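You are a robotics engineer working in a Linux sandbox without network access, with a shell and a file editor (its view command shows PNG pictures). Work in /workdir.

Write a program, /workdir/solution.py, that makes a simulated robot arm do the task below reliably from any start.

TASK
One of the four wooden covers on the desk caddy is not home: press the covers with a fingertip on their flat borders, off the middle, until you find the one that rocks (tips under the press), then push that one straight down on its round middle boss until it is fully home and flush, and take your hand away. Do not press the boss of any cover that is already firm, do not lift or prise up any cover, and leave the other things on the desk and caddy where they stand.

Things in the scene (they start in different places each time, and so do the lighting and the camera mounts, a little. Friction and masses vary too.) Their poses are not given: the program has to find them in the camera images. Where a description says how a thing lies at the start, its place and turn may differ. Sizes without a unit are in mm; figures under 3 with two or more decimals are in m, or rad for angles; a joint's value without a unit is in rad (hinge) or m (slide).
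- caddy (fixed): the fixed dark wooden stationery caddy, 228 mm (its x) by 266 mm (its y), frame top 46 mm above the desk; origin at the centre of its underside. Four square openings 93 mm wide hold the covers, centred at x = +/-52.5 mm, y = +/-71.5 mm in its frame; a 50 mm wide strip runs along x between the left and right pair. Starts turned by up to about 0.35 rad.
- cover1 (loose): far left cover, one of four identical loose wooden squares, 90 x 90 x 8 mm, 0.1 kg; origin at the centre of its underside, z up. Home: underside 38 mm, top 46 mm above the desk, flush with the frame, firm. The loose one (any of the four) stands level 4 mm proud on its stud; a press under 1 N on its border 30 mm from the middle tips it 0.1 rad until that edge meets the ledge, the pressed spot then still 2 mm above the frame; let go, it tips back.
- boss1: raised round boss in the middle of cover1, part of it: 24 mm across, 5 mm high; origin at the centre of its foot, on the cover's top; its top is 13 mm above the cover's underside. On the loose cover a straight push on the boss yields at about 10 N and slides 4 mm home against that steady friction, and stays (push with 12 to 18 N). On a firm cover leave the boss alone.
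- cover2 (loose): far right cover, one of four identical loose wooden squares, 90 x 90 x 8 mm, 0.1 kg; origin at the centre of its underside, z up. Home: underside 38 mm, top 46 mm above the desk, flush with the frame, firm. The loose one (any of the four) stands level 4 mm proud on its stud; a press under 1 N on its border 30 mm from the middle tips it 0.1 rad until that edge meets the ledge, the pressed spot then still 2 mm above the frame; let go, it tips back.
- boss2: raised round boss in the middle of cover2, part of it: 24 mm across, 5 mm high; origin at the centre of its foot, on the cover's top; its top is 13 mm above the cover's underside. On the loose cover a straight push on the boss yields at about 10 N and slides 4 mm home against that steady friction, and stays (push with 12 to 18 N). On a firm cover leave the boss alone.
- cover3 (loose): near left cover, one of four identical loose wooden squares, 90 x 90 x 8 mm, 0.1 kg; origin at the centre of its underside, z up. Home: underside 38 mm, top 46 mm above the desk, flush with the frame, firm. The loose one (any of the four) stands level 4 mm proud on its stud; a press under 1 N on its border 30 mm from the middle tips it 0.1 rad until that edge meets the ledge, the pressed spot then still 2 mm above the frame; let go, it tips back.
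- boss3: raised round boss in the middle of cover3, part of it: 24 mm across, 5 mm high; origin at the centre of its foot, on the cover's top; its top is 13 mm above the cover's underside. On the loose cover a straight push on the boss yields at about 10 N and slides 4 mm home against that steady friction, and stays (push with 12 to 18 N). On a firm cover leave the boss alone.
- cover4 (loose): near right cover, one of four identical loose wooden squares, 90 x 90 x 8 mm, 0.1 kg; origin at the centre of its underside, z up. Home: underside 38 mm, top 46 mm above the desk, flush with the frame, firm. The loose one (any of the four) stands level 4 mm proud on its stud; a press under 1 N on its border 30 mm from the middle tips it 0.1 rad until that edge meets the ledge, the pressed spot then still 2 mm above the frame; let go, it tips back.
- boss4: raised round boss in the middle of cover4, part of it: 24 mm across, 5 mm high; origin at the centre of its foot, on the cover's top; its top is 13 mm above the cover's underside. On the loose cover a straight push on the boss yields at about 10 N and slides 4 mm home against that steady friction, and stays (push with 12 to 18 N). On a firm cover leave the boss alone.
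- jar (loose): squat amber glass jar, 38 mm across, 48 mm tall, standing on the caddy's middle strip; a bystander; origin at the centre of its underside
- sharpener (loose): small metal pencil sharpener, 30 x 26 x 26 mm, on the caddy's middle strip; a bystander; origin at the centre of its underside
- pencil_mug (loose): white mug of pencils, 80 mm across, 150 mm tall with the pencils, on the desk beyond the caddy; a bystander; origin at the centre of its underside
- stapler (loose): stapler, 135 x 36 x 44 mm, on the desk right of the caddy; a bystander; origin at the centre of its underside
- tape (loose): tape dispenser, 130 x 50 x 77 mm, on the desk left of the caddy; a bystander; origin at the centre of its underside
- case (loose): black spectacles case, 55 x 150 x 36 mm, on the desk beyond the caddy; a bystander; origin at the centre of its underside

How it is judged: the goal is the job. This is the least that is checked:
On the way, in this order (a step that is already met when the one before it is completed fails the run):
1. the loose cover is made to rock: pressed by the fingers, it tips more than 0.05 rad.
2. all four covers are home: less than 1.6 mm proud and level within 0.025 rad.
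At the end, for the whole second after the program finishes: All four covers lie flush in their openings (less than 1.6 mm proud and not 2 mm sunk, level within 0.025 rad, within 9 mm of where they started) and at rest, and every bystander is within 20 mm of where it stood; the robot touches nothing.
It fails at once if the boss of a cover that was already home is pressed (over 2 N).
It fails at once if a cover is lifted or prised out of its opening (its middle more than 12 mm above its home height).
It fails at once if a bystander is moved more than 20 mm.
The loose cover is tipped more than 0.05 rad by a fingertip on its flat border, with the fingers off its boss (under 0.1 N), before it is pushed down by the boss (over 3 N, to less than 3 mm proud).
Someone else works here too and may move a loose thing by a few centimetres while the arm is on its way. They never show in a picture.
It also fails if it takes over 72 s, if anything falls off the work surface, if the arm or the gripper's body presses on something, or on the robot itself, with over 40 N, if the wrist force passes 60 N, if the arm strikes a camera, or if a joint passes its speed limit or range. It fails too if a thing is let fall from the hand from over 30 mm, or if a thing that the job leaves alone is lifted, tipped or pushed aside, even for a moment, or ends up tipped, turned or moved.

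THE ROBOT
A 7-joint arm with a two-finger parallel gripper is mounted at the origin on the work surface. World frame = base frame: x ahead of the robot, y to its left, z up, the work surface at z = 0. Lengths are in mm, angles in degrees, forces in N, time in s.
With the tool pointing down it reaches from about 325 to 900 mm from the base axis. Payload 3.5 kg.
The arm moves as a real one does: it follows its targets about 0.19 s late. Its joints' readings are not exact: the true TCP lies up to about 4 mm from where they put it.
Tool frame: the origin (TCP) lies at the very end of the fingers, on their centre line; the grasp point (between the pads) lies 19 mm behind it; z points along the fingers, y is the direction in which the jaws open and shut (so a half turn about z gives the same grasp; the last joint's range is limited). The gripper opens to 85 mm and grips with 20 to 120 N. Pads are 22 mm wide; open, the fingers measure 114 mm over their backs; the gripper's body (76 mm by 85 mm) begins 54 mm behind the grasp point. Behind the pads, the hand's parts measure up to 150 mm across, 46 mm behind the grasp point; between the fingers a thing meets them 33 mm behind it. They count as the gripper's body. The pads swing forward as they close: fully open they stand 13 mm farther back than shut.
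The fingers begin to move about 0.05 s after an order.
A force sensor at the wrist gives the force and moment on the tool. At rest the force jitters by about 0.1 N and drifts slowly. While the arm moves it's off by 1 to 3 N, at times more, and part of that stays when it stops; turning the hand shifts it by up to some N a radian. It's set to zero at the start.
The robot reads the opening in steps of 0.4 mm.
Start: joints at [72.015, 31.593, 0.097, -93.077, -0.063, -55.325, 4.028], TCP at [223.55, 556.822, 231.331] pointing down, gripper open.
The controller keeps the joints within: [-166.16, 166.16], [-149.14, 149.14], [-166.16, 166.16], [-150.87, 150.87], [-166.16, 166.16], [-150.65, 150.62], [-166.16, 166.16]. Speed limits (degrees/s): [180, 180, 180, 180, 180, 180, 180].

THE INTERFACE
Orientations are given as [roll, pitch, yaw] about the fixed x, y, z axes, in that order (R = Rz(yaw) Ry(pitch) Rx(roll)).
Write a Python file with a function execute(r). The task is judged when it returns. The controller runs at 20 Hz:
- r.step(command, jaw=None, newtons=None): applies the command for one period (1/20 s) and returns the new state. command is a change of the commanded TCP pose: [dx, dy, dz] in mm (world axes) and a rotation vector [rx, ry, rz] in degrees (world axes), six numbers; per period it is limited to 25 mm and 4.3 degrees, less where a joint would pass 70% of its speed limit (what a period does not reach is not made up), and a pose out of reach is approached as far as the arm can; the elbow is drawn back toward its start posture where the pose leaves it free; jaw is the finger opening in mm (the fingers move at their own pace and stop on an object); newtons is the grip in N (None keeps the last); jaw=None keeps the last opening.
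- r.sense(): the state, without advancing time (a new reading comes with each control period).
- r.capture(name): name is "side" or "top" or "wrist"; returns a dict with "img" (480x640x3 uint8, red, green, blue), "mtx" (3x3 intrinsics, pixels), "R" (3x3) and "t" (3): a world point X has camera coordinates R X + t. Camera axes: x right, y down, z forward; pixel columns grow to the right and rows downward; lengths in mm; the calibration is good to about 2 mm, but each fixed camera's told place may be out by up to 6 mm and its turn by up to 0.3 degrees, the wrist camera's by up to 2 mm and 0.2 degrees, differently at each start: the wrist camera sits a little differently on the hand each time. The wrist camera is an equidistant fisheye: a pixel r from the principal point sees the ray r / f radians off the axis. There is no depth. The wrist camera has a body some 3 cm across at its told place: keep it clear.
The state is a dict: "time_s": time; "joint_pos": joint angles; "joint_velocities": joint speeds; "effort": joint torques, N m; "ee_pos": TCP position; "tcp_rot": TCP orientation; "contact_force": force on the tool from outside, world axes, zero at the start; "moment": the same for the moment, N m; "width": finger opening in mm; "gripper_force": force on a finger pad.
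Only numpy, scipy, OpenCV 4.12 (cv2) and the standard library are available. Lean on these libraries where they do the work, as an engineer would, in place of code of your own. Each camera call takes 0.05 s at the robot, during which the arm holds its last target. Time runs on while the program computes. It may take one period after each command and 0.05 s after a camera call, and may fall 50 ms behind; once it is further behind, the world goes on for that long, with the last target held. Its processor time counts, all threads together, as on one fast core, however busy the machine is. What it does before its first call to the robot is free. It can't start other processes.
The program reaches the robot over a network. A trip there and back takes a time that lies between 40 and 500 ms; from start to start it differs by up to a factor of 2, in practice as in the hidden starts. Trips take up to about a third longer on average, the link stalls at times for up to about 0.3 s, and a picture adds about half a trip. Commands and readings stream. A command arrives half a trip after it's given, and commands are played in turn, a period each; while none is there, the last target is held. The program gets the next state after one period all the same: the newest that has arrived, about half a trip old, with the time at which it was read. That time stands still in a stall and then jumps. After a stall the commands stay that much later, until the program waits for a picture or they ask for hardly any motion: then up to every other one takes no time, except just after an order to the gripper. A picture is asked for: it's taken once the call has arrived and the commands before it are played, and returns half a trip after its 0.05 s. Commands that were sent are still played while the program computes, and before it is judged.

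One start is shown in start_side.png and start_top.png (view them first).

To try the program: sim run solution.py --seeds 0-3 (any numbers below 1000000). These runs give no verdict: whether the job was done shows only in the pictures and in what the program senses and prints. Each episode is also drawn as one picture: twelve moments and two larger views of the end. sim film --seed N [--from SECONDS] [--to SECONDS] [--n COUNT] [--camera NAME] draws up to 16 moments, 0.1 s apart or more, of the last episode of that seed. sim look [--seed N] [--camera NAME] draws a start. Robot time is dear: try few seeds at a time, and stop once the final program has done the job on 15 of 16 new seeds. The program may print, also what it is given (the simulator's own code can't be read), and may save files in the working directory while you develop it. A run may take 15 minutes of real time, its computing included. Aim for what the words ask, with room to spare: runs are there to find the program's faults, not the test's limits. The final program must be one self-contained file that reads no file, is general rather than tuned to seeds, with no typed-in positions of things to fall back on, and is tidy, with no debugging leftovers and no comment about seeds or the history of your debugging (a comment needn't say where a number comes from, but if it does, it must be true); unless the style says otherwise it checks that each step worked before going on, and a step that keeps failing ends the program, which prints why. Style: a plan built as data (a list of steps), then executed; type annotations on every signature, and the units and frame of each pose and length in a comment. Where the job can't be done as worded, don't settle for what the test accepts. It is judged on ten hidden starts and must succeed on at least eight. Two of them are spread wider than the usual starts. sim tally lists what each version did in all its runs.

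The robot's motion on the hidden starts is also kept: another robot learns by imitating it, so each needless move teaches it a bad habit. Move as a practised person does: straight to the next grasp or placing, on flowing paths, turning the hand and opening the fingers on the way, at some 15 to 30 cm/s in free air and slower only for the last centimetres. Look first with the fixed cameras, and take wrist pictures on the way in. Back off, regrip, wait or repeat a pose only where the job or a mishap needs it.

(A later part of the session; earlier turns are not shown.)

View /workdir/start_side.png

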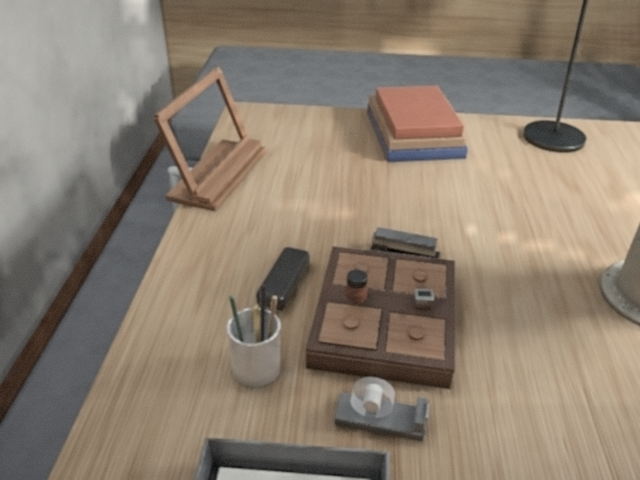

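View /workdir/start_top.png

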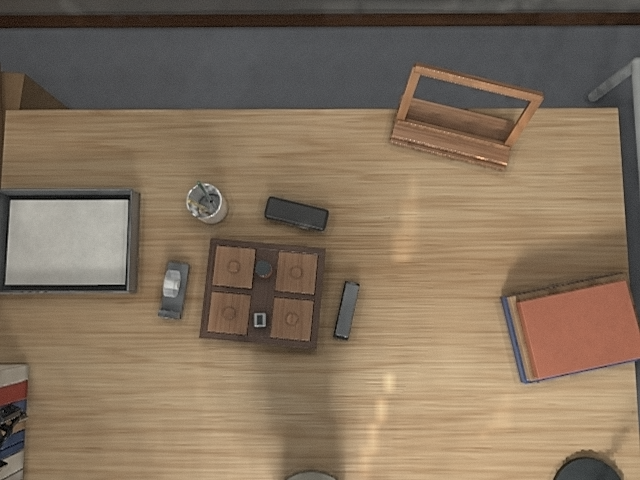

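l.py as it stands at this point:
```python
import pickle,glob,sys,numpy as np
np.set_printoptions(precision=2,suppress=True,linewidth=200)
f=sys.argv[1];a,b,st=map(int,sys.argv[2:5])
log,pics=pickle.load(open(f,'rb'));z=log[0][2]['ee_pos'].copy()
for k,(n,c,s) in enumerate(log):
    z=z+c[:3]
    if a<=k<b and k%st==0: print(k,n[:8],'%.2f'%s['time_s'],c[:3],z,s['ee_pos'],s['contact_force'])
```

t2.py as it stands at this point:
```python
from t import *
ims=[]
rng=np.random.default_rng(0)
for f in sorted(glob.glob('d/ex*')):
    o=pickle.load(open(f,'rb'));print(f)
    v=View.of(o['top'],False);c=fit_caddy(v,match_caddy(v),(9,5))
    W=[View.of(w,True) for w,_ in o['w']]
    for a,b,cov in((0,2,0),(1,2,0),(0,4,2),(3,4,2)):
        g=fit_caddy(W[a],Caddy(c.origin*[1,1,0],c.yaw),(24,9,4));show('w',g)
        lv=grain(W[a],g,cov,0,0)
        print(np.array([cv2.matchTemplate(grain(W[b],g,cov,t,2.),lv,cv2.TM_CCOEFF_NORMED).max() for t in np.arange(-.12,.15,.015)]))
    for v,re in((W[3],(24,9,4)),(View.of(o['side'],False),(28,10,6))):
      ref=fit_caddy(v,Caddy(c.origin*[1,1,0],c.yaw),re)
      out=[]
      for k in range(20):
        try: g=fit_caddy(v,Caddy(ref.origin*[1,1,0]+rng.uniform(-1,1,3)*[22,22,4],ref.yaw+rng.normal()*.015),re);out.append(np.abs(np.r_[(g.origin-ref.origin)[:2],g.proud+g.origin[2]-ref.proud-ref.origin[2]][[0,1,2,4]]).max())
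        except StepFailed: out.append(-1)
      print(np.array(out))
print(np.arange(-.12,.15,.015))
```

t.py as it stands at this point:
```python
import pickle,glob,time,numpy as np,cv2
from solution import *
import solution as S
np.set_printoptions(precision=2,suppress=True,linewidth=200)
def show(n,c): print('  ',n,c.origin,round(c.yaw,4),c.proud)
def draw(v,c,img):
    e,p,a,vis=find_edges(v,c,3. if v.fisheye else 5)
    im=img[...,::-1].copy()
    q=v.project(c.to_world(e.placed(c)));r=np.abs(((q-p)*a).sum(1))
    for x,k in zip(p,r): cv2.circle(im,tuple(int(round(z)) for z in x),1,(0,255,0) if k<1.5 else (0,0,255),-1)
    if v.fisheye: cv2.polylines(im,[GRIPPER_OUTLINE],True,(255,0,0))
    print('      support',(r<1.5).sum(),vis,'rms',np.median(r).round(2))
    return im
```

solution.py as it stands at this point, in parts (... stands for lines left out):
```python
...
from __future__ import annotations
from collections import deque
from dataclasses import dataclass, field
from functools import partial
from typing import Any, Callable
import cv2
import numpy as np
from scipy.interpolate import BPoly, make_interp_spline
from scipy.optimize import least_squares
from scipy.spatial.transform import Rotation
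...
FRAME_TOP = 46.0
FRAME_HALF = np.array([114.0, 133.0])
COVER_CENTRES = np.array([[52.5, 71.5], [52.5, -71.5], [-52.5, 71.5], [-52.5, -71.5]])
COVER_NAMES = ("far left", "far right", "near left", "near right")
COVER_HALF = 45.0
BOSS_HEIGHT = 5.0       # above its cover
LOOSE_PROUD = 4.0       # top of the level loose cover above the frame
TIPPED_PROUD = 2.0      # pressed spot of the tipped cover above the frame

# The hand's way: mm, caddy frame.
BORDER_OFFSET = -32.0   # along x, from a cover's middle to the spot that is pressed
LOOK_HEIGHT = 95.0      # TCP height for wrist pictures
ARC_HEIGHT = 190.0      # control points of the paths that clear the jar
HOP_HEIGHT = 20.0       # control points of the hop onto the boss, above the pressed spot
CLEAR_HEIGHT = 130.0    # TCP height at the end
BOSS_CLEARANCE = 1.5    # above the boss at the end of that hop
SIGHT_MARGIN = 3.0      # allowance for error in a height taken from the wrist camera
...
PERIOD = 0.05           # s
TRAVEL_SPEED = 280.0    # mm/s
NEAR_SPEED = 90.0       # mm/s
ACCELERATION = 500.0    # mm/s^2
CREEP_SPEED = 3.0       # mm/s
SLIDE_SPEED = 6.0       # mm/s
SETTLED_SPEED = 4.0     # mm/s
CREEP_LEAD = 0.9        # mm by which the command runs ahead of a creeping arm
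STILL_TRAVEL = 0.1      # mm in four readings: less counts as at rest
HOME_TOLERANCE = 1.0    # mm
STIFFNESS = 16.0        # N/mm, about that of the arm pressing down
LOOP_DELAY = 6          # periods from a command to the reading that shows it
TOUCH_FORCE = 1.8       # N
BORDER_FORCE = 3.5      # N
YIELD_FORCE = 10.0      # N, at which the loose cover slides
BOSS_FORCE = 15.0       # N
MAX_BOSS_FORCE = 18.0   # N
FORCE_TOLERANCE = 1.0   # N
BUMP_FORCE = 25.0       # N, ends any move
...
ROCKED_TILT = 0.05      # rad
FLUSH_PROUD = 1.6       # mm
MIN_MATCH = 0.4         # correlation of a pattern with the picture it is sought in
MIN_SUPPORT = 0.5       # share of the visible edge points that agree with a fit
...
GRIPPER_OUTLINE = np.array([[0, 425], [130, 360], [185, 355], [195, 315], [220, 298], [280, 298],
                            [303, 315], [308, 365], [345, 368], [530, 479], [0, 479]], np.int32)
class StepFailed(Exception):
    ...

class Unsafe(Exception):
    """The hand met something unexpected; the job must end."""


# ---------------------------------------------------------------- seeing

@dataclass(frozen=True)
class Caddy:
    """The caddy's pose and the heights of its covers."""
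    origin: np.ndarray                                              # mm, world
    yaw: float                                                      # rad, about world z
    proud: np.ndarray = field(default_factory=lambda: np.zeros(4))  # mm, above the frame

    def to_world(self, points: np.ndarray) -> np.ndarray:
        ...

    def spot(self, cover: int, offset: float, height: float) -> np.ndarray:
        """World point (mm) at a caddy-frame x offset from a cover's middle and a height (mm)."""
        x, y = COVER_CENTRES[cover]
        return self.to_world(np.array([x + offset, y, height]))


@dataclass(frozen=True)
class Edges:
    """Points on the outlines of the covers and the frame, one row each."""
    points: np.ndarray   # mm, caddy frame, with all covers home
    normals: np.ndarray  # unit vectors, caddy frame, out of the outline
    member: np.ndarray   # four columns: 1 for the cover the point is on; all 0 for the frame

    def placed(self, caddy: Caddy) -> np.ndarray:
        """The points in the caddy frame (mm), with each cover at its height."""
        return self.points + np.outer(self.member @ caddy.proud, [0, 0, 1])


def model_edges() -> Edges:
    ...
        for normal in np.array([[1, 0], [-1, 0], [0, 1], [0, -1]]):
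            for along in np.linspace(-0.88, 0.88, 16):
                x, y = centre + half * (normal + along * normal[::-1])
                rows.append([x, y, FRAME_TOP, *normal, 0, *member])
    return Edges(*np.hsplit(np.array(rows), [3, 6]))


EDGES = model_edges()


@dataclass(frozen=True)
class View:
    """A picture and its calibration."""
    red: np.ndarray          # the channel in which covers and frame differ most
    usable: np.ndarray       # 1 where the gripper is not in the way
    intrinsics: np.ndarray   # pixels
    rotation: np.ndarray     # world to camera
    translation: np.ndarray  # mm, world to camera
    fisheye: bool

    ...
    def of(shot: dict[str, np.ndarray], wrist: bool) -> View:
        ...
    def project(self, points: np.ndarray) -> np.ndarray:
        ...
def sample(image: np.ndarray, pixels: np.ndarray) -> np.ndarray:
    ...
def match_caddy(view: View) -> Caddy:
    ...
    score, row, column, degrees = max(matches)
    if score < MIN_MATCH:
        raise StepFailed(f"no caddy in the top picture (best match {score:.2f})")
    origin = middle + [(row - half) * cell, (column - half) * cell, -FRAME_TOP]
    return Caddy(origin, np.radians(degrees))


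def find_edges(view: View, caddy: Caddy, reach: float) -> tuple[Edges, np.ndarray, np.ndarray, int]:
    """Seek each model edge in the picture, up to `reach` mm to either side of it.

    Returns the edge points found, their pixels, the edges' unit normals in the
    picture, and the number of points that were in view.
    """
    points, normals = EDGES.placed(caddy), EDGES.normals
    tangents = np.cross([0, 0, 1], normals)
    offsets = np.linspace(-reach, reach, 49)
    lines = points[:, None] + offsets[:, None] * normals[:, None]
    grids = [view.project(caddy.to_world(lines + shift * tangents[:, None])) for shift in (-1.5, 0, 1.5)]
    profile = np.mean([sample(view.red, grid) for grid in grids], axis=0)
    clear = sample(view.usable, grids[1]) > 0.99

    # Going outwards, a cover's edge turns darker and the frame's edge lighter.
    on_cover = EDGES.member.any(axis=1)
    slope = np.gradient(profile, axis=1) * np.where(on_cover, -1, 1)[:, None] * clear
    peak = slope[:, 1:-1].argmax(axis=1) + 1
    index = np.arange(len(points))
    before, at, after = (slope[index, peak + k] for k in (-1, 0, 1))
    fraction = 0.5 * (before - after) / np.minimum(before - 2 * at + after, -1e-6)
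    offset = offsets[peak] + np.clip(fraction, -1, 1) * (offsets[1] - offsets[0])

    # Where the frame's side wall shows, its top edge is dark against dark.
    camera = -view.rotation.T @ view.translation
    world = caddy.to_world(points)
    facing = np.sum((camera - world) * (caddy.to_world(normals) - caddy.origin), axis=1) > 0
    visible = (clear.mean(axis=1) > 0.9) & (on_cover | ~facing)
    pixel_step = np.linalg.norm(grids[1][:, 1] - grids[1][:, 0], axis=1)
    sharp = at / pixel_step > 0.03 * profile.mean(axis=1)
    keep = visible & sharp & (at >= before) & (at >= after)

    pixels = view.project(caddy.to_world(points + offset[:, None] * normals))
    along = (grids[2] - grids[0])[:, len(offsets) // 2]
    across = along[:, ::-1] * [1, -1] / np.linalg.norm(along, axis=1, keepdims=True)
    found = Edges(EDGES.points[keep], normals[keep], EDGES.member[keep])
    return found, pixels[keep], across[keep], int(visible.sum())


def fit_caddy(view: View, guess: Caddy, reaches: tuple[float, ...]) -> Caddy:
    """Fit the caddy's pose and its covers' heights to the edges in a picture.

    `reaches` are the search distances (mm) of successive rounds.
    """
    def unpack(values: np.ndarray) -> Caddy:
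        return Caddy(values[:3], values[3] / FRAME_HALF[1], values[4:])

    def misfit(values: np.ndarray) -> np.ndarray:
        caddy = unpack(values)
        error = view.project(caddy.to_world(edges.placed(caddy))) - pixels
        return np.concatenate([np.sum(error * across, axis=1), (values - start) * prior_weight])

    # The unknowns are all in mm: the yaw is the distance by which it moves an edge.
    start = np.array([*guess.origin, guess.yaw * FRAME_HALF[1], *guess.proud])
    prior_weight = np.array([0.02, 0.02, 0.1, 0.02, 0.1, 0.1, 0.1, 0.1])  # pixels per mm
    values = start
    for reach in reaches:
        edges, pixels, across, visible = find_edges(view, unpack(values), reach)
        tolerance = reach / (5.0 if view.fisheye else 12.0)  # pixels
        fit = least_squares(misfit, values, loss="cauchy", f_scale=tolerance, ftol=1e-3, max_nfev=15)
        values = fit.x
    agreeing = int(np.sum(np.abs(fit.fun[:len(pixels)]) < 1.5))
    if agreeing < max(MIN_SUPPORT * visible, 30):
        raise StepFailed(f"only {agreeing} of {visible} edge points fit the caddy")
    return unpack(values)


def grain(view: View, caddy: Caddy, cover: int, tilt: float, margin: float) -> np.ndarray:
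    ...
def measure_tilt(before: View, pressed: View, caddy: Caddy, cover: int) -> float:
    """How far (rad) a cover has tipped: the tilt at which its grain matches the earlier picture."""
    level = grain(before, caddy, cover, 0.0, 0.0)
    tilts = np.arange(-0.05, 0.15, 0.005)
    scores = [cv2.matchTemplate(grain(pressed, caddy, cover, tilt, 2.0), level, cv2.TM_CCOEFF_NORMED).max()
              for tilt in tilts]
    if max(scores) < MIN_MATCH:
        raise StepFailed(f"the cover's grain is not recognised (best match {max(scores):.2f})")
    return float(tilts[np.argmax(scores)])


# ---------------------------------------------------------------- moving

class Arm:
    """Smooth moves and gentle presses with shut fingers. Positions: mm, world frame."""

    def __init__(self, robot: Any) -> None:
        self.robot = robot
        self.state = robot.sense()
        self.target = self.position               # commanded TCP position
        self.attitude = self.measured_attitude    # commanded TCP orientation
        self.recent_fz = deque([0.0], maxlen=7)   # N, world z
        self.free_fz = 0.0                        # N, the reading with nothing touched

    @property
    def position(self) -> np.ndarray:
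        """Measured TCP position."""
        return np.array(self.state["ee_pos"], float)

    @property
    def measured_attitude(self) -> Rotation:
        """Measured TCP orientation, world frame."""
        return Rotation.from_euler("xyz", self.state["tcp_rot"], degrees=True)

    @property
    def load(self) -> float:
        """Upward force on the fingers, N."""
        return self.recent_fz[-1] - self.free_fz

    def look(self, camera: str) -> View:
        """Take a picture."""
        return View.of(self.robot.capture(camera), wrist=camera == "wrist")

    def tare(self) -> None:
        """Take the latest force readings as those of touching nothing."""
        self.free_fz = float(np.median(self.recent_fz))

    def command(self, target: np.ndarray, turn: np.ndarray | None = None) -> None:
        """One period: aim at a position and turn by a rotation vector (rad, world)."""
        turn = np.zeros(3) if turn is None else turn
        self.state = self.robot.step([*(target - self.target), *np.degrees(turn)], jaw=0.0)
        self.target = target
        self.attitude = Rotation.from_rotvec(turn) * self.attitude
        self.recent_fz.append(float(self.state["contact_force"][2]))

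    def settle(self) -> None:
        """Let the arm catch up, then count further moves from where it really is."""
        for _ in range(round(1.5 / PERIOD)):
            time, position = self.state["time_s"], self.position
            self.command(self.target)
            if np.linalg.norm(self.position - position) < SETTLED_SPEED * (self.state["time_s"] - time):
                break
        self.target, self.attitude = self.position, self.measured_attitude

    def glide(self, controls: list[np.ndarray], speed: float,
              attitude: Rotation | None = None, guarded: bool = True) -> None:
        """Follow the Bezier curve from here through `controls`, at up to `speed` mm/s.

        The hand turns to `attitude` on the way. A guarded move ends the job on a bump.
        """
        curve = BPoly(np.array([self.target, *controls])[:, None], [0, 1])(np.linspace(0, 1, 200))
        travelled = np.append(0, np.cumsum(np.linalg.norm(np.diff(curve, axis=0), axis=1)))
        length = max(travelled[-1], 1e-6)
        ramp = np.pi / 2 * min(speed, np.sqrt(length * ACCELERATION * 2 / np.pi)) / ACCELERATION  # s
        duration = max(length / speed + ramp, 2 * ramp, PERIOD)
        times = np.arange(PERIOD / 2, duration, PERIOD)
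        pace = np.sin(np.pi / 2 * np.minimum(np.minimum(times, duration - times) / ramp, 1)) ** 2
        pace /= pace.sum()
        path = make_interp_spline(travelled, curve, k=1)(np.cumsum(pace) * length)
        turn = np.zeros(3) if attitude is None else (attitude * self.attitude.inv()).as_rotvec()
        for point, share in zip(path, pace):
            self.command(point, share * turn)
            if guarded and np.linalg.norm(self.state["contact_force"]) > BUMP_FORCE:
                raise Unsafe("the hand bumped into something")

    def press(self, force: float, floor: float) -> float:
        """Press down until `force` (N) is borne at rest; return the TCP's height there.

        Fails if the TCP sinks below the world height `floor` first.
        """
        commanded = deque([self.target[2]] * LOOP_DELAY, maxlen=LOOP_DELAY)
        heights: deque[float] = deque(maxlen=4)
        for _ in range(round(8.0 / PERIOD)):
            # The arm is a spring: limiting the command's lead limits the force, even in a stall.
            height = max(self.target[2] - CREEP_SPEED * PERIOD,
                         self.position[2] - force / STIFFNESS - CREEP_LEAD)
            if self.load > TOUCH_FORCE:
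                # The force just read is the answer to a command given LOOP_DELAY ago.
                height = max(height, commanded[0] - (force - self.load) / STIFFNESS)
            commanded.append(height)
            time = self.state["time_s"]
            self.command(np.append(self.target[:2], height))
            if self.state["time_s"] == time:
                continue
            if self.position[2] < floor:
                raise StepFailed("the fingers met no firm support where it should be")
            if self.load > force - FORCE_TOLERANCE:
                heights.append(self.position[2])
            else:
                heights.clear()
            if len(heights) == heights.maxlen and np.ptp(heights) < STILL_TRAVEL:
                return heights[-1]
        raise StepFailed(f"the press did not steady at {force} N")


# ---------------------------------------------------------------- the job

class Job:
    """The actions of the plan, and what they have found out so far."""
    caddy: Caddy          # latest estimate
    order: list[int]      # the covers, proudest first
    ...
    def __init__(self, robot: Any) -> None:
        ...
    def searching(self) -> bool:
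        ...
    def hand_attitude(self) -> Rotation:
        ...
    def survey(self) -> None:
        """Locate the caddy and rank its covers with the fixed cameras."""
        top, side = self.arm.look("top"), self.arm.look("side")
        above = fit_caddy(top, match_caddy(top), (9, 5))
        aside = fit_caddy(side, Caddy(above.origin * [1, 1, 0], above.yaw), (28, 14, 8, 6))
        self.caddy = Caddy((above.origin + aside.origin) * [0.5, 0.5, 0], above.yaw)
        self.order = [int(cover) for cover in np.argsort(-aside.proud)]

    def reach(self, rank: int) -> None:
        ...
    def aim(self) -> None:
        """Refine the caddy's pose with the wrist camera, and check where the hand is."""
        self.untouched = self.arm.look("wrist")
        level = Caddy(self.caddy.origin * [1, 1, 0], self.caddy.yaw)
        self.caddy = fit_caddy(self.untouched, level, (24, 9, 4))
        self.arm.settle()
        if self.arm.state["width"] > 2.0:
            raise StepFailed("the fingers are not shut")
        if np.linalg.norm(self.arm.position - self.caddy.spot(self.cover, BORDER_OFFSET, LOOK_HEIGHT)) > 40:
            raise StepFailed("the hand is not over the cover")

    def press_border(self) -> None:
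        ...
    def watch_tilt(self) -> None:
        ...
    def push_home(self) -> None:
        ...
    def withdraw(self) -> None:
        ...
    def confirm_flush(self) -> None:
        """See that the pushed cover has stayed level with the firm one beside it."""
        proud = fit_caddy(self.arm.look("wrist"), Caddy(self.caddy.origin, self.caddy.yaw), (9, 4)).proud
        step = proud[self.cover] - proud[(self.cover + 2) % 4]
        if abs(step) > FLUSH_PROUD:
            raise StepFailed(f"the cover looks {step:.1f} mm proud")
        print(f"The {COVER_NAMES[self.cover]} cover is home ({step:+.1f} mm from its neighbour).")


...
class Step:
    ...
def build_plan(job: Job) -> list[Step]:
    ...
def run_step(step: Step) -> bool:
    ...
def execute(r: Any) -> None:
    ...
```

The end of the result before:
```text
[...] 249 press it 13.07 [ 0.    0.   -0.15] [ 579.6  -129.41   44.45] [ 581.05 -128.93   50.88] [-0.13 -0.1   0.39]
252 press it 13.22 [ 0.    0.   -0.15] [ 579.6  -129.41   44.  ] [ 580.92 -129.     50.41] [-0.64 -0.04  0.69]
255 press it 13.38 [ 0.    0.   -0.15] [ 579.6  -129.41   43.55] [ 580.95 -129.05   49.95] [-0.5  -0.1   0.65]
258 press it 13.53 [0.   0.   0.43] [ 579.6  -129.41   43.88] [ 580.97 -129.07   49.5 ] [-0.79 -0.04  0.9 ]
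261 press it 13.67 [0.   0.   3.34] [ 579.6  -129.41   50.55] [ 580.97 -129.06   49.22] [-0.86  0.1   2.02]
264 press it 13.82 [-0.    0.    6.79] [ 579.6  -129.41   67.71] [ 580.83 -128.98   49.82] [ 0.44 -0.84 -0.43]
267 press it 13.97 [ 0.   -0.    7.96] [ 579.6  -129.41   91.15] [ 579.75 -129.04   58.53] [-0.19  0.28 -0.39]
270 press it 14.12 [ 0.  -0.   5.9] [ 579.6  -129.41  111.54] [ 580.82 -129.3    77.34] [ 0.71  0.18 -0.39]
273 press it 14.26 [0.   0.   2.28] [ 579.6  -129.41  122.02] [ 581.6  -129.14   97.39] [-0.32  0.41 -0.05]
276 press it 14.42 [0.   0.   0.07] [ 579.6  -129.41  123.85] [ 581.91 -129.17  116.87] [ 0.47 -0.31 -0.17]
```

```bash
cd /workdir; python3 - <<'E'
s=open('solution.py').read()
def rep(a,b):
    global s
    assert s.count(a)==1,a
    s=s.replace(a,b)
rep('''            height = max(self.target[2] - CREEP_SPEED * PERIOD,
                         self.position[2] - force / STIFFNESS - CREEP_LEAD)
''','''            lowest = self.position[2] - force / STIFFNESS - CREEP_LEAD
            height = np.clip(lowest, self.target[2] - CREEP_SPEED * PERIOD, self.target[2])
''')
rep('''        """Take the latest force readings as those of touching nothing."""
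''','''        """Zero the force as the descending arm slows down just above its target."""
        for _ in range(round(1.0 / PERIOD)):
            if self.position[2] - self.target[2] < 2 * CREEP_LEAD:
                break
            self.command(self.target)
''')
rep("maxlen=7)","maxlen=5)")
rep("TIPPED_PROUD = 2.0      # pressed spot of the tipped cover above the frame","TIPPED_PROUD = 1.7      # fingertip above the frame when it holds the loose cover tipped")
open('solution.py','w').write(s)
E
rm d/run*; cat solution.py harness.txt > dev.py; sim run dev.py --seeds 0-2;  f=$(ls d/run* | tail -1); python3 l.py $f 76 230 2
```

```text
seed 0: ran (16.57 s)
  peaks (forces smoothed over 0.04 s; joint_speed as a share of its limit): {'wrist_N': 17.08, 'joint_speed': 0.24}
  printed:
    0.38 survey the c maxfz 0.0 [579.5  -75.16   0.  ] -0.342 [0. 0. 0. 0.] [3, 2, 0, 1]
    4.33 aim at its b maxfz 0.2 [575.78 -80.07   0.08] -0.335 [-0.71 -0.1   2.64  0.64] [3, 2, 0, 1]
    6.49 press its bo maxfz 8.9 touch-vis 0.53 free -0.57
    The near right cover is firm (tilt -0.005 rad).
    9.01 aim at its b maxfz 0.2 [576.71 -81.33   0.38] -0.335 [-0.82  0.28  2.66  0.  ] [3, 2, 0, 1]
    11.41 press its bo maxfz 7.9 touch-vis -0.16 free -0.39
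    The near left cover rocks (tilt 0.085 rad).
    14.03 push the loo maxfz 15.1 boss-border 3.41 end 15.5
    The near left cover is home (-0.4 mm from its neighbour).
seed 1: ran (11.46 s)
  peaks (forces smoothed over 0.04 s; joint_speed as a share of its limit): {'wrist_N': 16.38, 'joint_speed': 0.27}
  printed:
    0.27 survey the c maxfz 0.0 [590.27   6.07  -0.  ] 0.316 [0. 0. 0. 0.] [0, 3, 2, 1]
    3.77 aim at its b maxfz -0.4 [590.02  -0.92   0.97] 0.317 [ 2.34 -0.   -0.33  0.  ] [0, 3, 2, 1]
    6.20 press its bo maxfz 6.3 touch-vis -0.36 free 0.00
    The far left cover rocks (tilt 0.095 rad).
    8.66 push the loo maxfz 15.1 boss-border 3.44 end 14.8
    Could not see that the cover is flush (try 1 of 3): the cover looks -2.8 mm proud.
    Could not see that the cover is flush (try 2 of 3): the cover looks -2.9 mm proud.
    Could not see that the cover is flush (try 3 of 3): the cover looks -3.1 mm proud.
    Giving up.
seed 2: ran (12.87 s, 0.05 s of it while the program computed)
  peaks (forces smoothed over 0.04 s; joint_speed as a share of its limit): {'wrist_N': 15.95, 'joint_speed': 0.21}
  printed:
    0.44 survey the c maxfz 0.0 [591.85 -49.1   -0.  ] -0.289 [0. 0. 0. 0.] [1, 0, 2, 3]
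    4.62 aim at its b maxfz 0.6 [581.74 -54.21  -0.11] -0.286 [-1.67  3.49 -0.37  0.35] [1, 0, 2, 3]
    7.22 press its bo maxfz 6.4 touch-vis -0.32 free 0.16
    The far right cover rocks (tilt 0.090 rad).
    10.35 push the loo maxfz 14.8 boss-border 3.34 end 14.6
    The far right cover is home (+0.3 mm from its neighbour).
seed 0 drawn, picture: /workdir/pics/film_14_0.png
seed 1 drawn, picture: /workdir/pics/film_14_1.png
seed 2 drawn, picture: /workdir/pics/film_14_2.png
3 run
76 press it 4.43 [-0.11 -0.15 -0.71] [ 475.73 -114.24   94.19] [ 477.45 -113.45  100.99] [-0.45  0.39 -0.43]
78 press it 4.53 [-0.45 -0.59 -2.98] [ 474.99 -115.18   89.42] [ 477.41 -113.49  100.77] [-0.26  0.34 -0.38]
80 press it 4.64 [-0.61 -0.78 -4.38] [ 473.81 -116.71   81.1 ] [ 477.57 -113.59  100.39] [-0.24  0.2  -0.15]
82 press it 4.72 [-0.53 -0.68 -4.42] [ 472.71 -118.12   72.28] [ 478.26 -114.17   99.08] [-0.06  0.33  0.34]
84 press it 4.84 [-0.42 -0.55 -4.45] [ 471.81 -119.28   63.4 ] [ 477.15 -115.43   93.08] [-0.35 -0.09  0.13]
86 press it 4.94 [-0.29 -0.37 -4.47] [ 471.16 -120.12   54.47] [ 475.43 -116.56   85.07] [0.18 0.44 0.42]
88 press it 5.04 [-0.1  -0.13 -3.39] [ 470.86 -120.5    46.85] [ 474.18 -117.8    76.45] [-0.28 -0.33 -0.35]
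90 press it 5.14 [-0.   -0.01 -1.02] [ 470.83 -120.55   43.63] [ 473.31 -118.85   67.76] [-1.75 -0.62 -1.92]
92 press it 5.24 [0. 0. 0.] [ 470.83 -120.55   43.42] [ 472.58 -119.5    59.41] [ 0.1  -0.66 -0.16]
94 press it 5.34 [0. 0. 0.] [ 470.83 -120.55   43.42] [ 471.99 -119.75   53.2 ] [-0.48  0.37 -0.5 ]
96 press it 5.42 [0. 0. 0.] [ 470.83 -120.55   43.42] [ 471.98 -119.87   50.88] [-0.56  0.41 -0.82]
98 press it 5.54 [ 0.    0.   -0.15] [ 470.83 -120.55   43.27] [ 472.49 -120.02   49.82] [-0.25 -0.05 -0.13]
100 press it 5.63 [ 0.    0.   -0.15] [ 470.83 -120.55   42.97] [ 472.68 -120.01   49.62] [-0.54  0.17 -0.13]
102 press it 5.73 [ 0.    0.   -0.15] [ 470.83 -120.55   42.67] [ 472.68 -119.95   49.36] [-0.07 -0.14  0.19]
104 press it 5.84 [ 0.    0.   -0.15] [ 470.83 -120.55   42.37] [ 472.57 -119.87   48.91] [-0.1   0.04 -0.27]
106 press it 5.94 [ 0.    0.   -0.15] [ 470.83 -120.55   42.07] [ 472.43 -119.91   48.49] [-0.    0.13 -0.18]
108 press it 6.04 [ 0.    0.   -0.15] [ 470.83 -120.55   41.77] [ 472.23 -120.16   48.16] [-0.15  0.14 -0.12]
110 press it 6.14 [ 0.    0.   -0.15] [ 470.83 -120.55   41.47] [ 472.16 -120.12   47.85] [-0.37  0.37 -0.24]
112 press it 6.24 [ 0.    0.   -0.15] [ 470.83 -120.55   41.17] [ 472.12 -120.09   47.54] [-0.36  0.31 -0.35]
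114 press it 6.34 [ 0.    0.   -0.15] [ 470.83 -120.55   40.87] [ 472.09 -120.08   47.29] [-0.48  0.76  2.57]
116 press it 6.43 [ 0.    0.   -0.08] [ 470.83 -120.55   41.52] [ 472.09 -120.08   47.27] [-0.76  1.24  5.9 ]
118 reach fo 6.75 [0.   0.   0.03] [ 470.83 -120.55   41.54] [ 472.09 -120.09   47.26] [-0.45  1.66  8.33]
120 reach fo 6.85 [0.   0.   0.69] [ 470.83 -120.54   42.47] [ 472.09 -120.08   47.26] [-0.56  1.53  7.89]
122 reach fo 6.94 [0.01 0.03 2.14] [ 470.84 -120.5    45.93] [ 472.08 -120.08   47.26] [-0.68  1.59  7.51]
124 reach fo 7.03 [0.07 0.19 4.2 ] [ 470.94 -120.23   53.25] [ 472.09 -120.08   47.27] [-0.62  1.4   6.54]
126 reach fo 7.15 [0.23 0.67 6.59] [ 471.3  -119.19   65.22] [ 471.28 -119.91   48.1 ] [-0.33  0.69 -0.02]
128 reach fo 7.25 [0.61 1.75 8.91] [ 472.3  -116.33   81.92] [ 471.26 -119.74   52.62] [-0.45  0.37 -1.63]
130 reach fo 7.35 [ 1.3   3.73 10.58] [ 474.5  -109.99  102.36] [ 471.67 -119.22   61.22] [ 0.35 -0.13 -0.17]
132 reach fo 7.44 [ 2.35  6.74 10.8 ] [478.63 -98.13 124.1 ] [ 472.43 -118.02   72.95] [-1.03  1.1  -1.29]
134 reach fo 7.55 [ 3.55 10.19  8.68] [485.14 -79.44 142.86] [ 474.09 -114.21   91.11] [ 0.46  0.23 -0.99]
136 reach fo 7.65 [ 4.39 12.61  4.13] [493.57 -55.22 153.63] [ 477.   -106.87  110.9 ] [-1.69 -1.12 -0.7 ]
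138 reach fo 7.75 [ 4.4  12.62 -1.57] [502.5  -29.6  153.37] [482.11 -94.11 131.1 ] [-1.73 -0.36  0.8 ]
140 reach fo 7.84 [ 3.41  9.79 -6.3 ] [509.91  -8.31 142.87] [488.73 -77.17 146.53] [0.07 0.02 0.97]
142 reach fo 7.95 [ 1.98  5.69 -8.17] [514.59   5.12 127.05] [497.94 -52.48 156.51] [-1.08  0.63  1.59]
144 reach fo 8.04 [ 0.87  2.49 -7.32] [516.81  11.51 111.73] [505.28 -31.91 156.54] [-0.15  0.55  0.25]
146 reach fo 8.15 [ 0.29  0.82 -5.23] [517.61  13.81 100.15] [511.61 -11.17 146.89] [-1.45 -0.22  0.06]
148 reach fo 8.25 [ 0.06  0.18 -3.03] [517.82  14.41  93.02] [515.45   1.59 132.58] [ 0.21 -0.11 -0.08]
150 reach fo 8.34 [ 0.01  0.02 -1.27] [517.85  14.49  89.67] [517.57   8.23 119.02] [-0.4  -0.28  0.83]
152 reach fo 8.45 [ 0.    0.   -0.23] [517.85  14.5   88.8 ] [518.07  11.58 106.77] [-1.21  0.2  -0.28]
154 aim at i 8.75 [0. 0. 0.] [517.85  14.5   88.78] [519.42  14.13  95.82] [-0.06  0.32 -0.14]
156 aim at i 8.85 [0. 0. 0.] [517.85  14.5   88.78] [519.56  14.45  95.33] [-0.49  0.33 -0.3 ]
158 aim at i 8.96 [0. 0. 0.] [517.85  14.5   88.78] [519.52  14.75  94.95] [-0.44 -0.1  -0.  ]
160 press it 9.05 [ 0.   -0.   -0.09] [517.86  14.5   88.69] [519.4   14.99  94.69] [-0.73 -0.28 -0.12]
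162 press it 9.16 [ 0.08 -0.07 -1.84] [517.97  14.4   86.12] [519.29  15.29  94.49] [-0.43  0.06 -0.09]
164 press it 9.26 [ 0.15 -0.13 -4.05] [518.24  14.17  79.  ] [519.33  15.38  94.37] [-0.59 -0.1   0.13]
166 press it 9.33 [ 0.13 -0.11 -4.5 ] [518.52  13.92  70.02] [519.54  15.53  93.89] [-0.21  0.11  0.11]
168 press it 9.45 [ 0.09 -0.08 -4.5 ] [518.71  13.75  61.03] [520.03  15.36  90.17] [-0.37  0.21  0.83]
170 press it 9.55 [ 0.04 -0.04 -4.17] [518.82  13.66  52.36] [520.02  14.87  83.29] [-0.16  0.16 -0.33]
172 press it 9.66 [ 0.01 -0.   -2.04] [518.85  13.64  47.06] [519.93  14.31  74.04] [ 0.23 -0.8   0.54]
174 press it 9.76 [ 0.   -0.   -0.15] [518.85  13.64  46.02] [519.94  14.07  65.34] [ 0.14  0.06 -0.06]
176 press it 9.86 [0. 0. 0.] [518.85  13.64  46.02] [519.7   14.01  57.92] [-0.84 -0.   -0.39]
178 press it 9.96 [0. 0. 0.] [518.85  13.64  46.02] [519.68  13.97  53.77] [-0.85 -0.12 -0.59]
180 press it 10.06 [ 0.    0.   -0.14] [518.85  13.64  45.88] [520.18  13.99  52.56] [-0.39  0.56 -0.13]
182 press it 10.14 [ 0.    0.   -0.15] [518.85  13.64  45.58] [520.49  14.05  52.37] [-0.35  0.52 -0.1 ]
184 press it 10.26 [ 0.    0.   -0.15] [518.85  13.64  45.28] [520.58  14.13  52.12] [-0.58  0.25 -0.12]
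186 press it 10.36 [ 0.    0.   -0.15] [518.85  13.64  44.98] [520.48  14.15  51.72] [-0.31 -0.14  0.07]
188 press it 10.45 [ 0.    0.   -0.15] [518.85  13.64  44.68] [520.38  14.15  51.31] [-0.39  0.45 -0.17]
190 press it 10.55 [ 0.    0.   -0.15] [518.85  13.64  44.38] [520.3   14.16  50.91] [-0.32  0.34  0.3 ]
192 press it 10.66 [ 0.    0.   -0.15] [518.85  13.64  44.08] [520.17  14.18  50.54] [-0.26  0.06  0.73]
194 press it 10.76 [ 0.    0.   -0.15] [518.85  13.64  43.78] [520.07  14.22  50.19] [-0.99  0.21  0.94]
196 press it 10.86 [ 0.    0.   -0.15] [518.85  13.64  43.48] [520.04  14.2   49.87] [-0.99  0.38  0.94]
198 press it 10.95 [ 0.    0.   -0.15] [518.85  13.64  43.18] [520.14  14.14  49.61] [-0.79  0.45  0.76]
200 press it 11.06 [ 0.    0.   -0.15] [518.85  13.64  42.88] [520.15  14.12  49.28] [-0.78  0.43  0.66]
202 press it 11.14 [ 0.    0.   -0.15] [518.85  13.64  42.58] [520.17  14.1   49.08] [-1.6   0.54  2.36]
204 press it 11.26 [ 0.    0.   -0.07] [518.85  13.64  43.21] [520.21  14.09  48.96] [-2.22  0.83  5.41]
206 press it 11.36 [ 0.    0.   -0.05] [518.85  13.64  43.12] [520.23  14.08  48.88] [-2.72  1.31  7.89]
208 push the 11.68 [ 0.   -0.    0.09] [518.85  13.64  43.12] [520.24  14.08  48.88] [-2.83  1.16  7.97]
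210 push the 11.78 [ 0.17 -0.06  1.83] [519.04  13.57  45.69] [520.24  14.07  48.87] [-2.58  1.38  8.19]
212 push the 11.88 [ 1.87 -0.65  3.52] [521.65  12.66  52.17] [520.23  14.07  48.87] [-2.69  1.33  8.08]
214 push the 11.96 [ 3.72 -1.29  2.16] [528.41  10.3   57.43] [520.19  14.08  48.98] [-1.47  1.    4.05]
216 push the 12.07 [ 4.22 -1.47  0.48] [536.7    7.42  59.21] [520.    13.83  51.46] [-0.49  0.04 -1.01]
218 push the 12.18 [ 3.93 -1.37 -1.29] [544.86   4.57  57.58] [524.95  12.72  57.72] [-0.47  0.39 -0.85]
220 push the 12.28 [ 1.18 -0.41 -2.16] [548.83   3.19  53.31] [532.24   9.9   62.35] [-1.02  1.21 -0.08]
222 push the 12.37 [ 0.01 -0.   -0.37] [549.06   3.11  51.67] [539.47   7.49  63.96] [-0.43  0.68 -0.28]
224 push the 12.47 [ 0.    0.   -0.29] [549.06   3.11  51.37] [546.12   5.06  61.64] [-0.34  0.49  0.41]
226 push the 12.57 [ 0.   -0.   -0.29] [549.06   3.11  50.78] [547.92   3.99  58.54] [-0.27  1.16 -0.37]
228 push the 12.66 [ 0.    0.   -0.29] [549.06   3.11  50.2 ] [548.74   3.68  57.16] [-0.18  0.15 -0.06]
```

```bash
cd /workdir; cat > t3.py <<'E'
from t import *
ims=[]
for f in sorted(glob.glob('d/run*')):
    log,pics=pickle.load(open(f,'rb'));print(f)
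    v=View.of(pics[0][2],False);c=fit_caddy(v,match_caddy(v),(9,5))
    v=View.of(pics[1][2],False);s=fit_caddy(v,Caddy(c.origin*[1,1,0],c.yaw),(28,14,8,6));show('side',s)
    a=draw(v,s,pics[1][2]['img']);u=v.project(s.origin+[0,0,46]).astype(int);a=cv2.resize(a[u[1]-75:u[1]+75,u[0]-100:u[0]+100],(640,480),interpolation=cv2.INTER_CUBIC)
    w=[p[2] for p in pics if p[0]=='wrist']
    v=View.of(w[0],True);g=fit_caddy(v,Caddy(c.origin*[1,1,0],c.yaw),(24,9,4));show('w',g);b=draw(v,g,w[0]['img'])
    v=View.of(w[-1],True);g=fit_caddy(v,Caddy(g.origin,g.yaw),(9,4));show('end',g)
    ims.append(np.hstack([a,b,draw(v,g,w[-1]['img'])]))
cv2.imwrite('v.png',np.vstack(ims))
E
python3 t3.py
```

View /workdir/v.png

```text
d/run_1799215193_64113.pkl
   side [591.69  -0.81  -5.1 ] 0.314 [3.67 0.32 0.41 0.73]
      support 270 288 rms 0.18
   w [590.    -0.92   0.93] 0.3171 [ 2.38  0.   -0.25  0.  ]
      support 109 112 rms 0.17
   end [589.99  -1.26   1.84] 0.3081 [-3.09  0.   -0.06  0.  ]
      support 131 136 rms 0.38
d/run_1799215195_64787.pkl
   side [592.55 -48.13  -6.1 ] -0.2843 [ 0.46  3.87 -0.11 -0.42]
      support 276 288 rms 0.2
   w [581.73 -54.22  -0.13] -0.2862 [-1.61  3.54 -0.34  0.36]
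      support 181 189 rms 0.31
   end [581.74 -54.26   0.57] -0.2834 [-1.63  0.52 -0.57  0.17]
      support 194 210 rms 0.41
d/run_1799215198_64549.pkl
   side [576.17 -73.73   6.83] -0.337 [ -9.86 -10.31  -4.86   4.54]
      support 226 288 rms 0.23
   w [575.76 -80.06   0.08] -0.335 [-0.7  -0.06  2.56  0.63]
      support 207 215 rms 0.37
   end [576.76 -81.88   0.68] -0.3356 [-1.62 -0.31 -2.18  0.  ]
      support 148 159 rms 0.35
```

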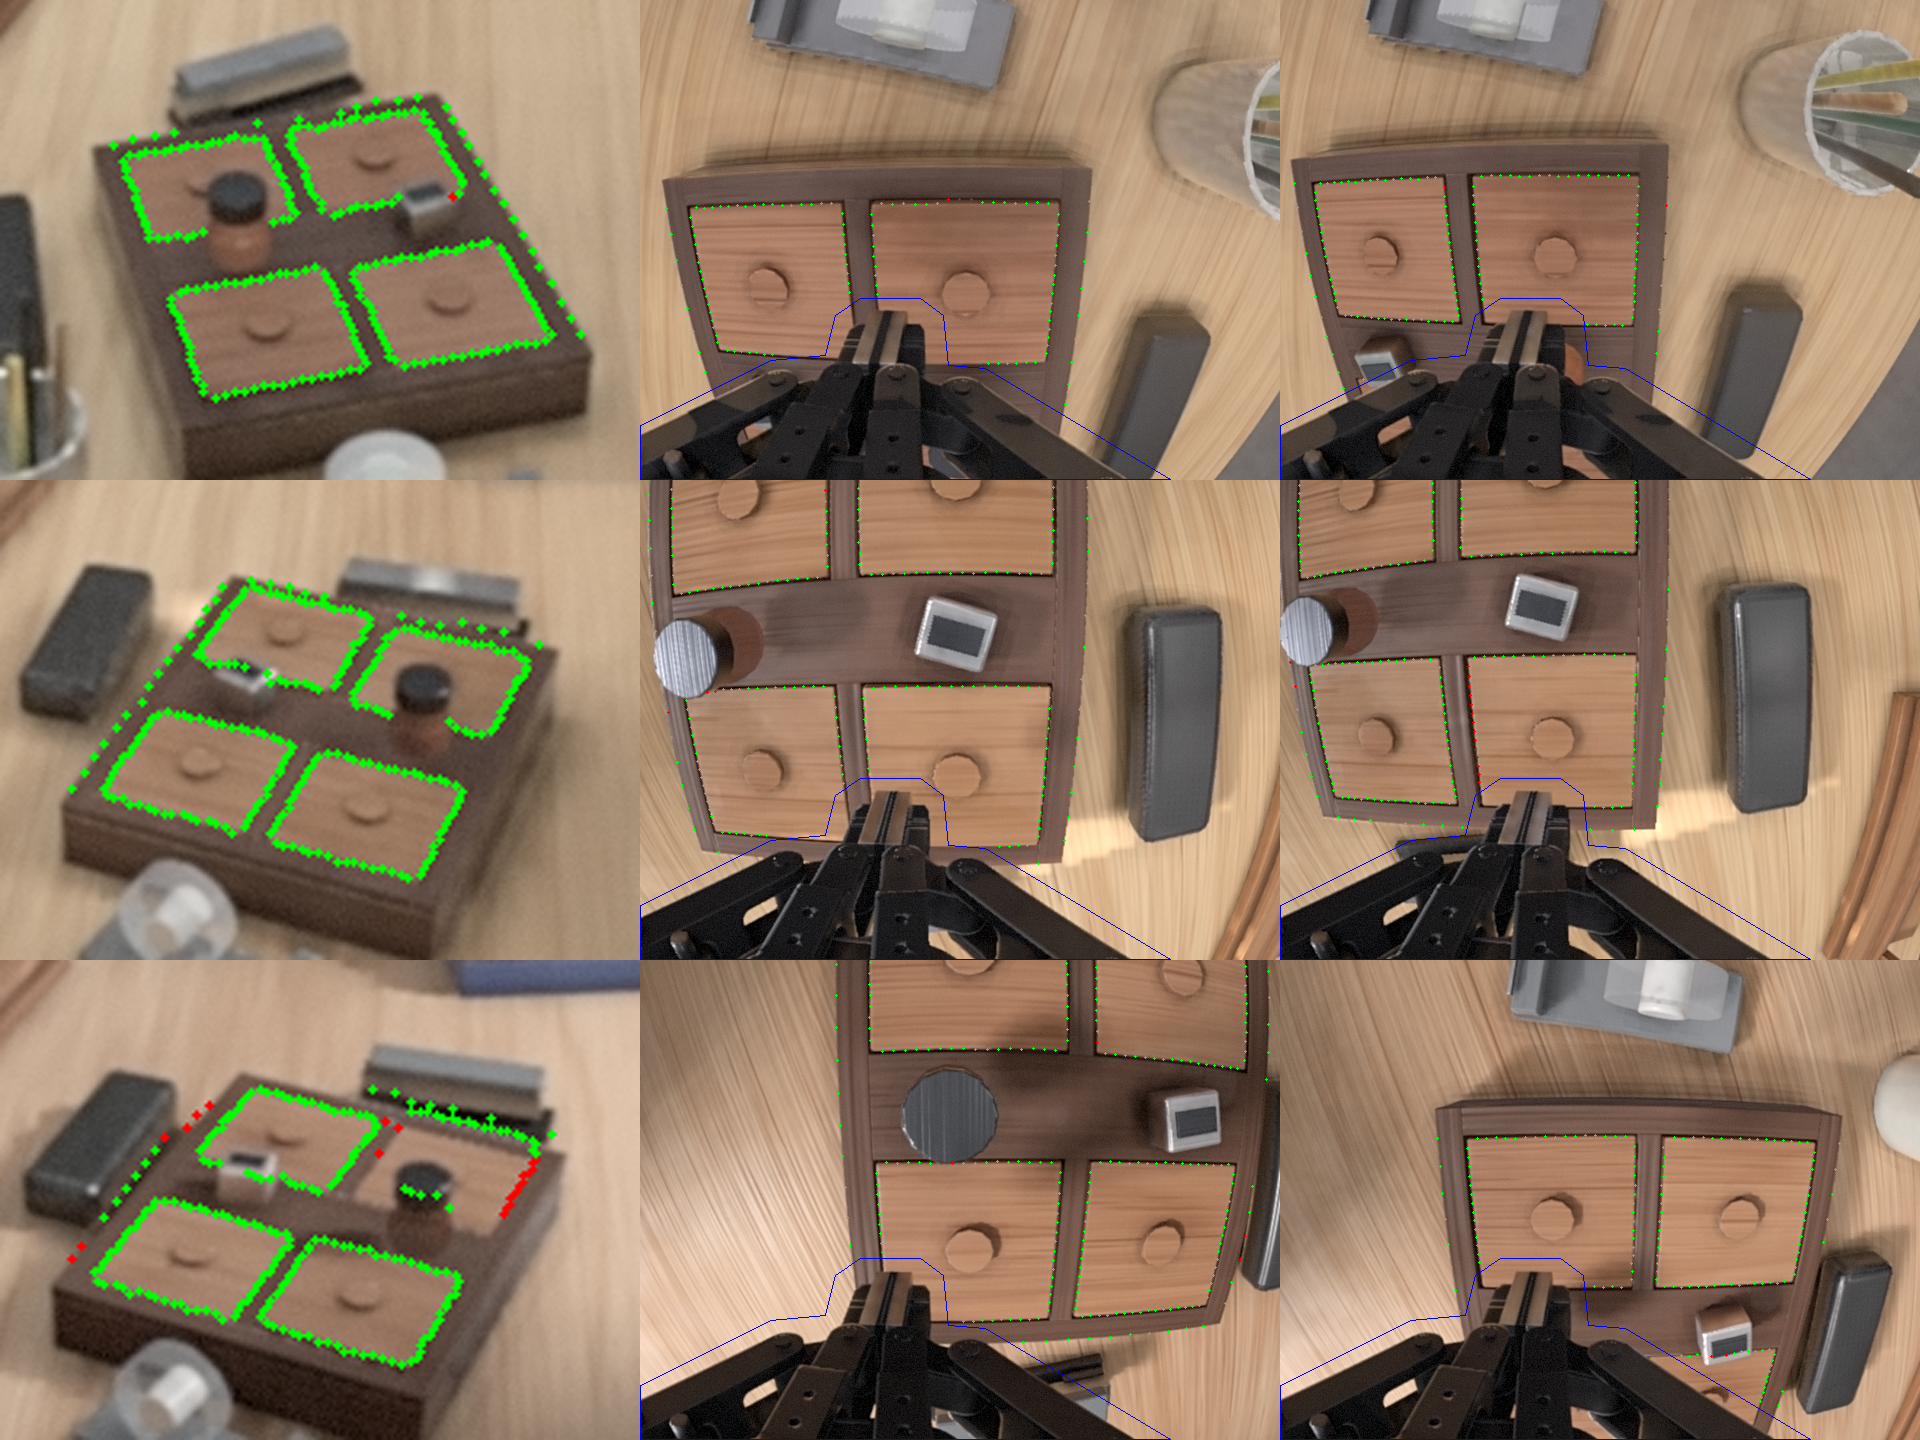

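```bash
cd /workdir; python3 - <<'E'
s=open('solution.py').read()
def rep(a,b):
    global s
    assert s.count(a)==1,a
    s=s.replace(a,b)
rep('''def find_edges(view: View, caddy: Caddy, reach: float) -> tuple[Edges, np.ndarray, np.ndarray, int]:''','''def find_edges(view: View, caddy: Caddy, model: Edges,
               reach: float) -> tuple[Edges, np.ndarray, np.ndarray, int]:''')
rep("EDGES.placed(caddy), EDGES.normals","model.placed(caddy), model.normals")
rep("EDGES.member.any","model.member.any")
rep('''    found = Edges(EDGES.points[keep], normals[keep], EDGES.member[keep])
    return found, pixels''','''    return model.subset(keep), pixels''')
rep('''    def placed(self''','''    def subset(self, keep: np.ndarray) -> Edges:
        """The rows that a mask keeps."""
        return Edges(self.points[keep], self.normals[keep], self.member[keep])

    def placed(self''')
a=s.index("def fit_caddy");b=s.index("def grain")
s=s[:a]+'''def fit_caddy(view: View, guess: Caddy, rounds: list[tuple[float, list[int]]],
              model: Edges = EDGES) -> Caddy:
    """Fit the caddy's pose and its covers' heights to the edges in a picture.

    Each round gives a search distance (mm) and the unknowns that it may change.
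    """
    def changed(change: np.ndarray) -> np.ndarray:
        return values + change @ np.eye(len(values))[free]

    def unpack(unknowns: np.ndarray) -> Caddy:
        return Caddy(unknowns[:3], unknowns[3] / FRAME_HALF[1], unknowns[4:])

    def misfit(change: np.ndarray) -> np.ndarray:
        caddy = unpack(changed(change))
        error = view.project(caddy.to_world(edges.placed(caddy))) - pixels
        return np.concatenate([np.sum(error * across, axis=1), (changed(change) - start) * prior_weight])

    # The unknowns are all in mm: the yaw is the distance by which it moves the frame's end.
    values = start = np.array([*guess.origin, guess.yaw * FRAME_HALF[1], *guess.proud])
    prior_weight = np.array([0.02, 0.02, 0.1, 0.02, 0.1, 0.1, 0.1, 0.1])  # pixels per mm
    for reach, free in rounds:
        edges, pixels, across, visible = find_edges(view, unpack(values), model, reach)
        tolerance = reach / (5.0 if view.fisheye else 12.0)  # pixels
        fit = least_squares(misfit, np.zeros(len(free)), loss="cauchy", f_scale=tolerance,
                            x_scale=5.0, ftol=1e-3, max_nfev=20)
        values = changed(fit.x)
    agreeing = int(np.sum(np.abs(fit.fun[:len(pixels)]) < 1.5))
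    if agreeing < max(MIN_SUPPORT * visible, 24):
        raise StepFailed(f"only {agreeing} of {visible} edge points fit the caddy")
    return unpack(values)


'''+s[b:]
rep("EDGES = model_edges()\n","""EDGES = model_edges()

# Groups of a fit's unknowns, which are x, y, z, yaw and the four covers' heights.
PLACE = [0, 1, 3]
HEIGHTS = [4, 5, 6, 7]
EVERYTHING = list(range(8))
""")
rep("(9, 5))","[(9, PLACE), (5, PLACE)])")
rep('''        aside = fit_caddy(side, Caddy(above.origin * [1, 1, 0], above.yaw), (28, 14, 8, 6))
        self.caddy = Caddy((above.origin + aside.origin) * [0.5, 0.5, 0], above.yaw)
        self.order = [int(cover) for cover in np.argsort(-aside.proud)]''','''        self.from_side = fit_caddy(side, above, [(28, PLACE), (14, PLACE), (8, PLACE + HEIGHTS),
                                                 (6, PLACE + HEIGHTS)])
        self.caddy = Caddy((above.origin + self.from_side.origin) / 2, above.yaw)
        self.order = [int(cover) for cover in np.argsort(-self.from_side.proud)]''')
rep("    order: list[int] ","    from_side: Caddy      # as the side camera saw it at the start\n    order: list[int] ")
rep("(24, 9, 4))","[(24, PLACE), (9, EVERYTHING), (4, EVERYTHING)])")
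a=s.index('        """See that the pushed cover');b=s.index("@dataclass(frozen=True)\nclass Step")
s=s[:a]+'''        """See with the side camera that the cover has stayed down."""
        outline = EDGES.subset(EDGES.member[:, self.cover] > 0)
        now = fit_caddy(self.arm.look("side"), self.from_side, [(10, HEIGHTS), (6, HEIGHTS)], outline)
        drop = self.from_side.proud[self.cover] - now.proud[self.cover]
        if drop < LOOSE_PROUD - FLUSH_PROUD:
            raise StepFailed(f"the cover looks only {drop:.1f} mm lower than at the start")
        print(f"The {COVER_NAMES[self.cover]} cover is home, {drop:.1f} mm lower than at the start.")


'''+s[b:]
open('solution.py','w').write(s)
E
sed -i 's/find_edges(v,c,/find_edges(v,c,EDGES,/' t.py
cat > t2.py <<'E'
from t import *
rng=np.random.default_rng(0)
data=[]
for f in sorted(glob.glob('d/start*')): o=pickle.load(open(f,'rb'));data.append((o['top'],o['side'],None))
for f in sorted(glob.glob('d/run*')): l,p=pickle.load(open(f,'rb'));data.append((p[0][2],p[1][2],p[2][2]))
SR=[(28, PLACE), (14, PLACE), (8, PLACE + HEIGHTS),(6, PLACE + HEIGHTS)]
WR=[(24, PLACE), (9, EVERYTHING), (4, EVERYTHING)]
def jig(ref,a): return Caddy(ref.origin*[1,1,0]+rng.uniform(-1,1,3)*[a,a,0],ref.yaw+rng.normal()*.012)
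for top,side,w in data:
    v=View.of(top,False);c=fit_caddy(v,match_caddy(v),[(9,PLACE),(5,PLACE)])
    v=View.of(side,False);s=fit_caddy(v,c,SR);show('side',s);k=s.proud.argmax();m=[]
    for i in range(16):
        try: p=fit_caddy(v,jig(s,22),SR).proud;m.append(p[k]-np.delete(p,k).max())
        except StepFailed: m.append(-99)
    print('     margin',np.sort(m)[[0,1,2,8,-1]])
    if w:
        v=View.of(w,True);g=fit_caddy(v,c,WR);m=[]
        for i in range(16):
            try: p=fit_caddy(v,jig(g,20),WR);m.append(np.abs(p.origin-g.origin).max())
            except StepFailed: m.append(99)
        show('w',g);print('     wrist err',np.sort(m)[-3:])
E
python3 t2.py
```

```text
   side [591.48   5.98   0.  ] 0.3128 [4.27 0.24 0.9  0.26]
     margin [3.22 3.36 3.39 3.43 3.59]
   side [592.19 -41.11   0.  ] -0.283 [-0.16  2.7  -0.56 -1.37]
     margin [2.58 2.58 2.6  2.72 2.96]
   side [613.97  -2.51   0.  ] 0.0564 [-1.39  0.2   2.56 -0.44]
     margin [2.35 2.37 2.41 2.62 2.98]
   side [576.39 -68.02   0.  ] -0.3351 [1.14 0.04 6.4  0.68]
     margin [4.99 4.99 5.   5.12 5.34]
   side [534.24  -0.     0.  ] -0.2926 [-8.57 -4.65 -8.59 -8.14]
     margin [-99.     3.48   3.52   3.61   3.82]
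   side [559.82 130.18   0.  ] -0.1493 [-2.28 -2.48 -2.4   1.56]
     margin [3.76 3.77 3.84 4.   4.25]
   side [591.48   5.98   0.  ] 0.3128 [4.27 0.24 0.9  0.26]
     margin [3.23 3.23 3.26 3.45 3.54]
   w [590.02  -0.93   0.93] 0.3173 [ 2.39  0.   -0.27  0.  ]
     wrist err [0.04 0.05 0.06]
   side [592.19 -41.11   0.  ] -0.283 [-0.16  2.7  -0.56 -1.37]
     margin [2.59 2.6  2.67 2.8  2.97]
   w [581.73 -54.22  -0.11] -0.2862 [-1.62  3.58 -0.37  0.39]
     wrist err [0.05 0.06 0.06]
   side [576.39 -68.02   0.  ] -0.3351 [1.14 0.04 6.4  0.68]
     margin [4.8  4.96 4.98 5.14 5.34]
   w [575.77 -80.07   0.12] -0.3351 [-0.69 -0.15  2.61  0.54]
     wrist err [0.02 0.03 0.03]
```

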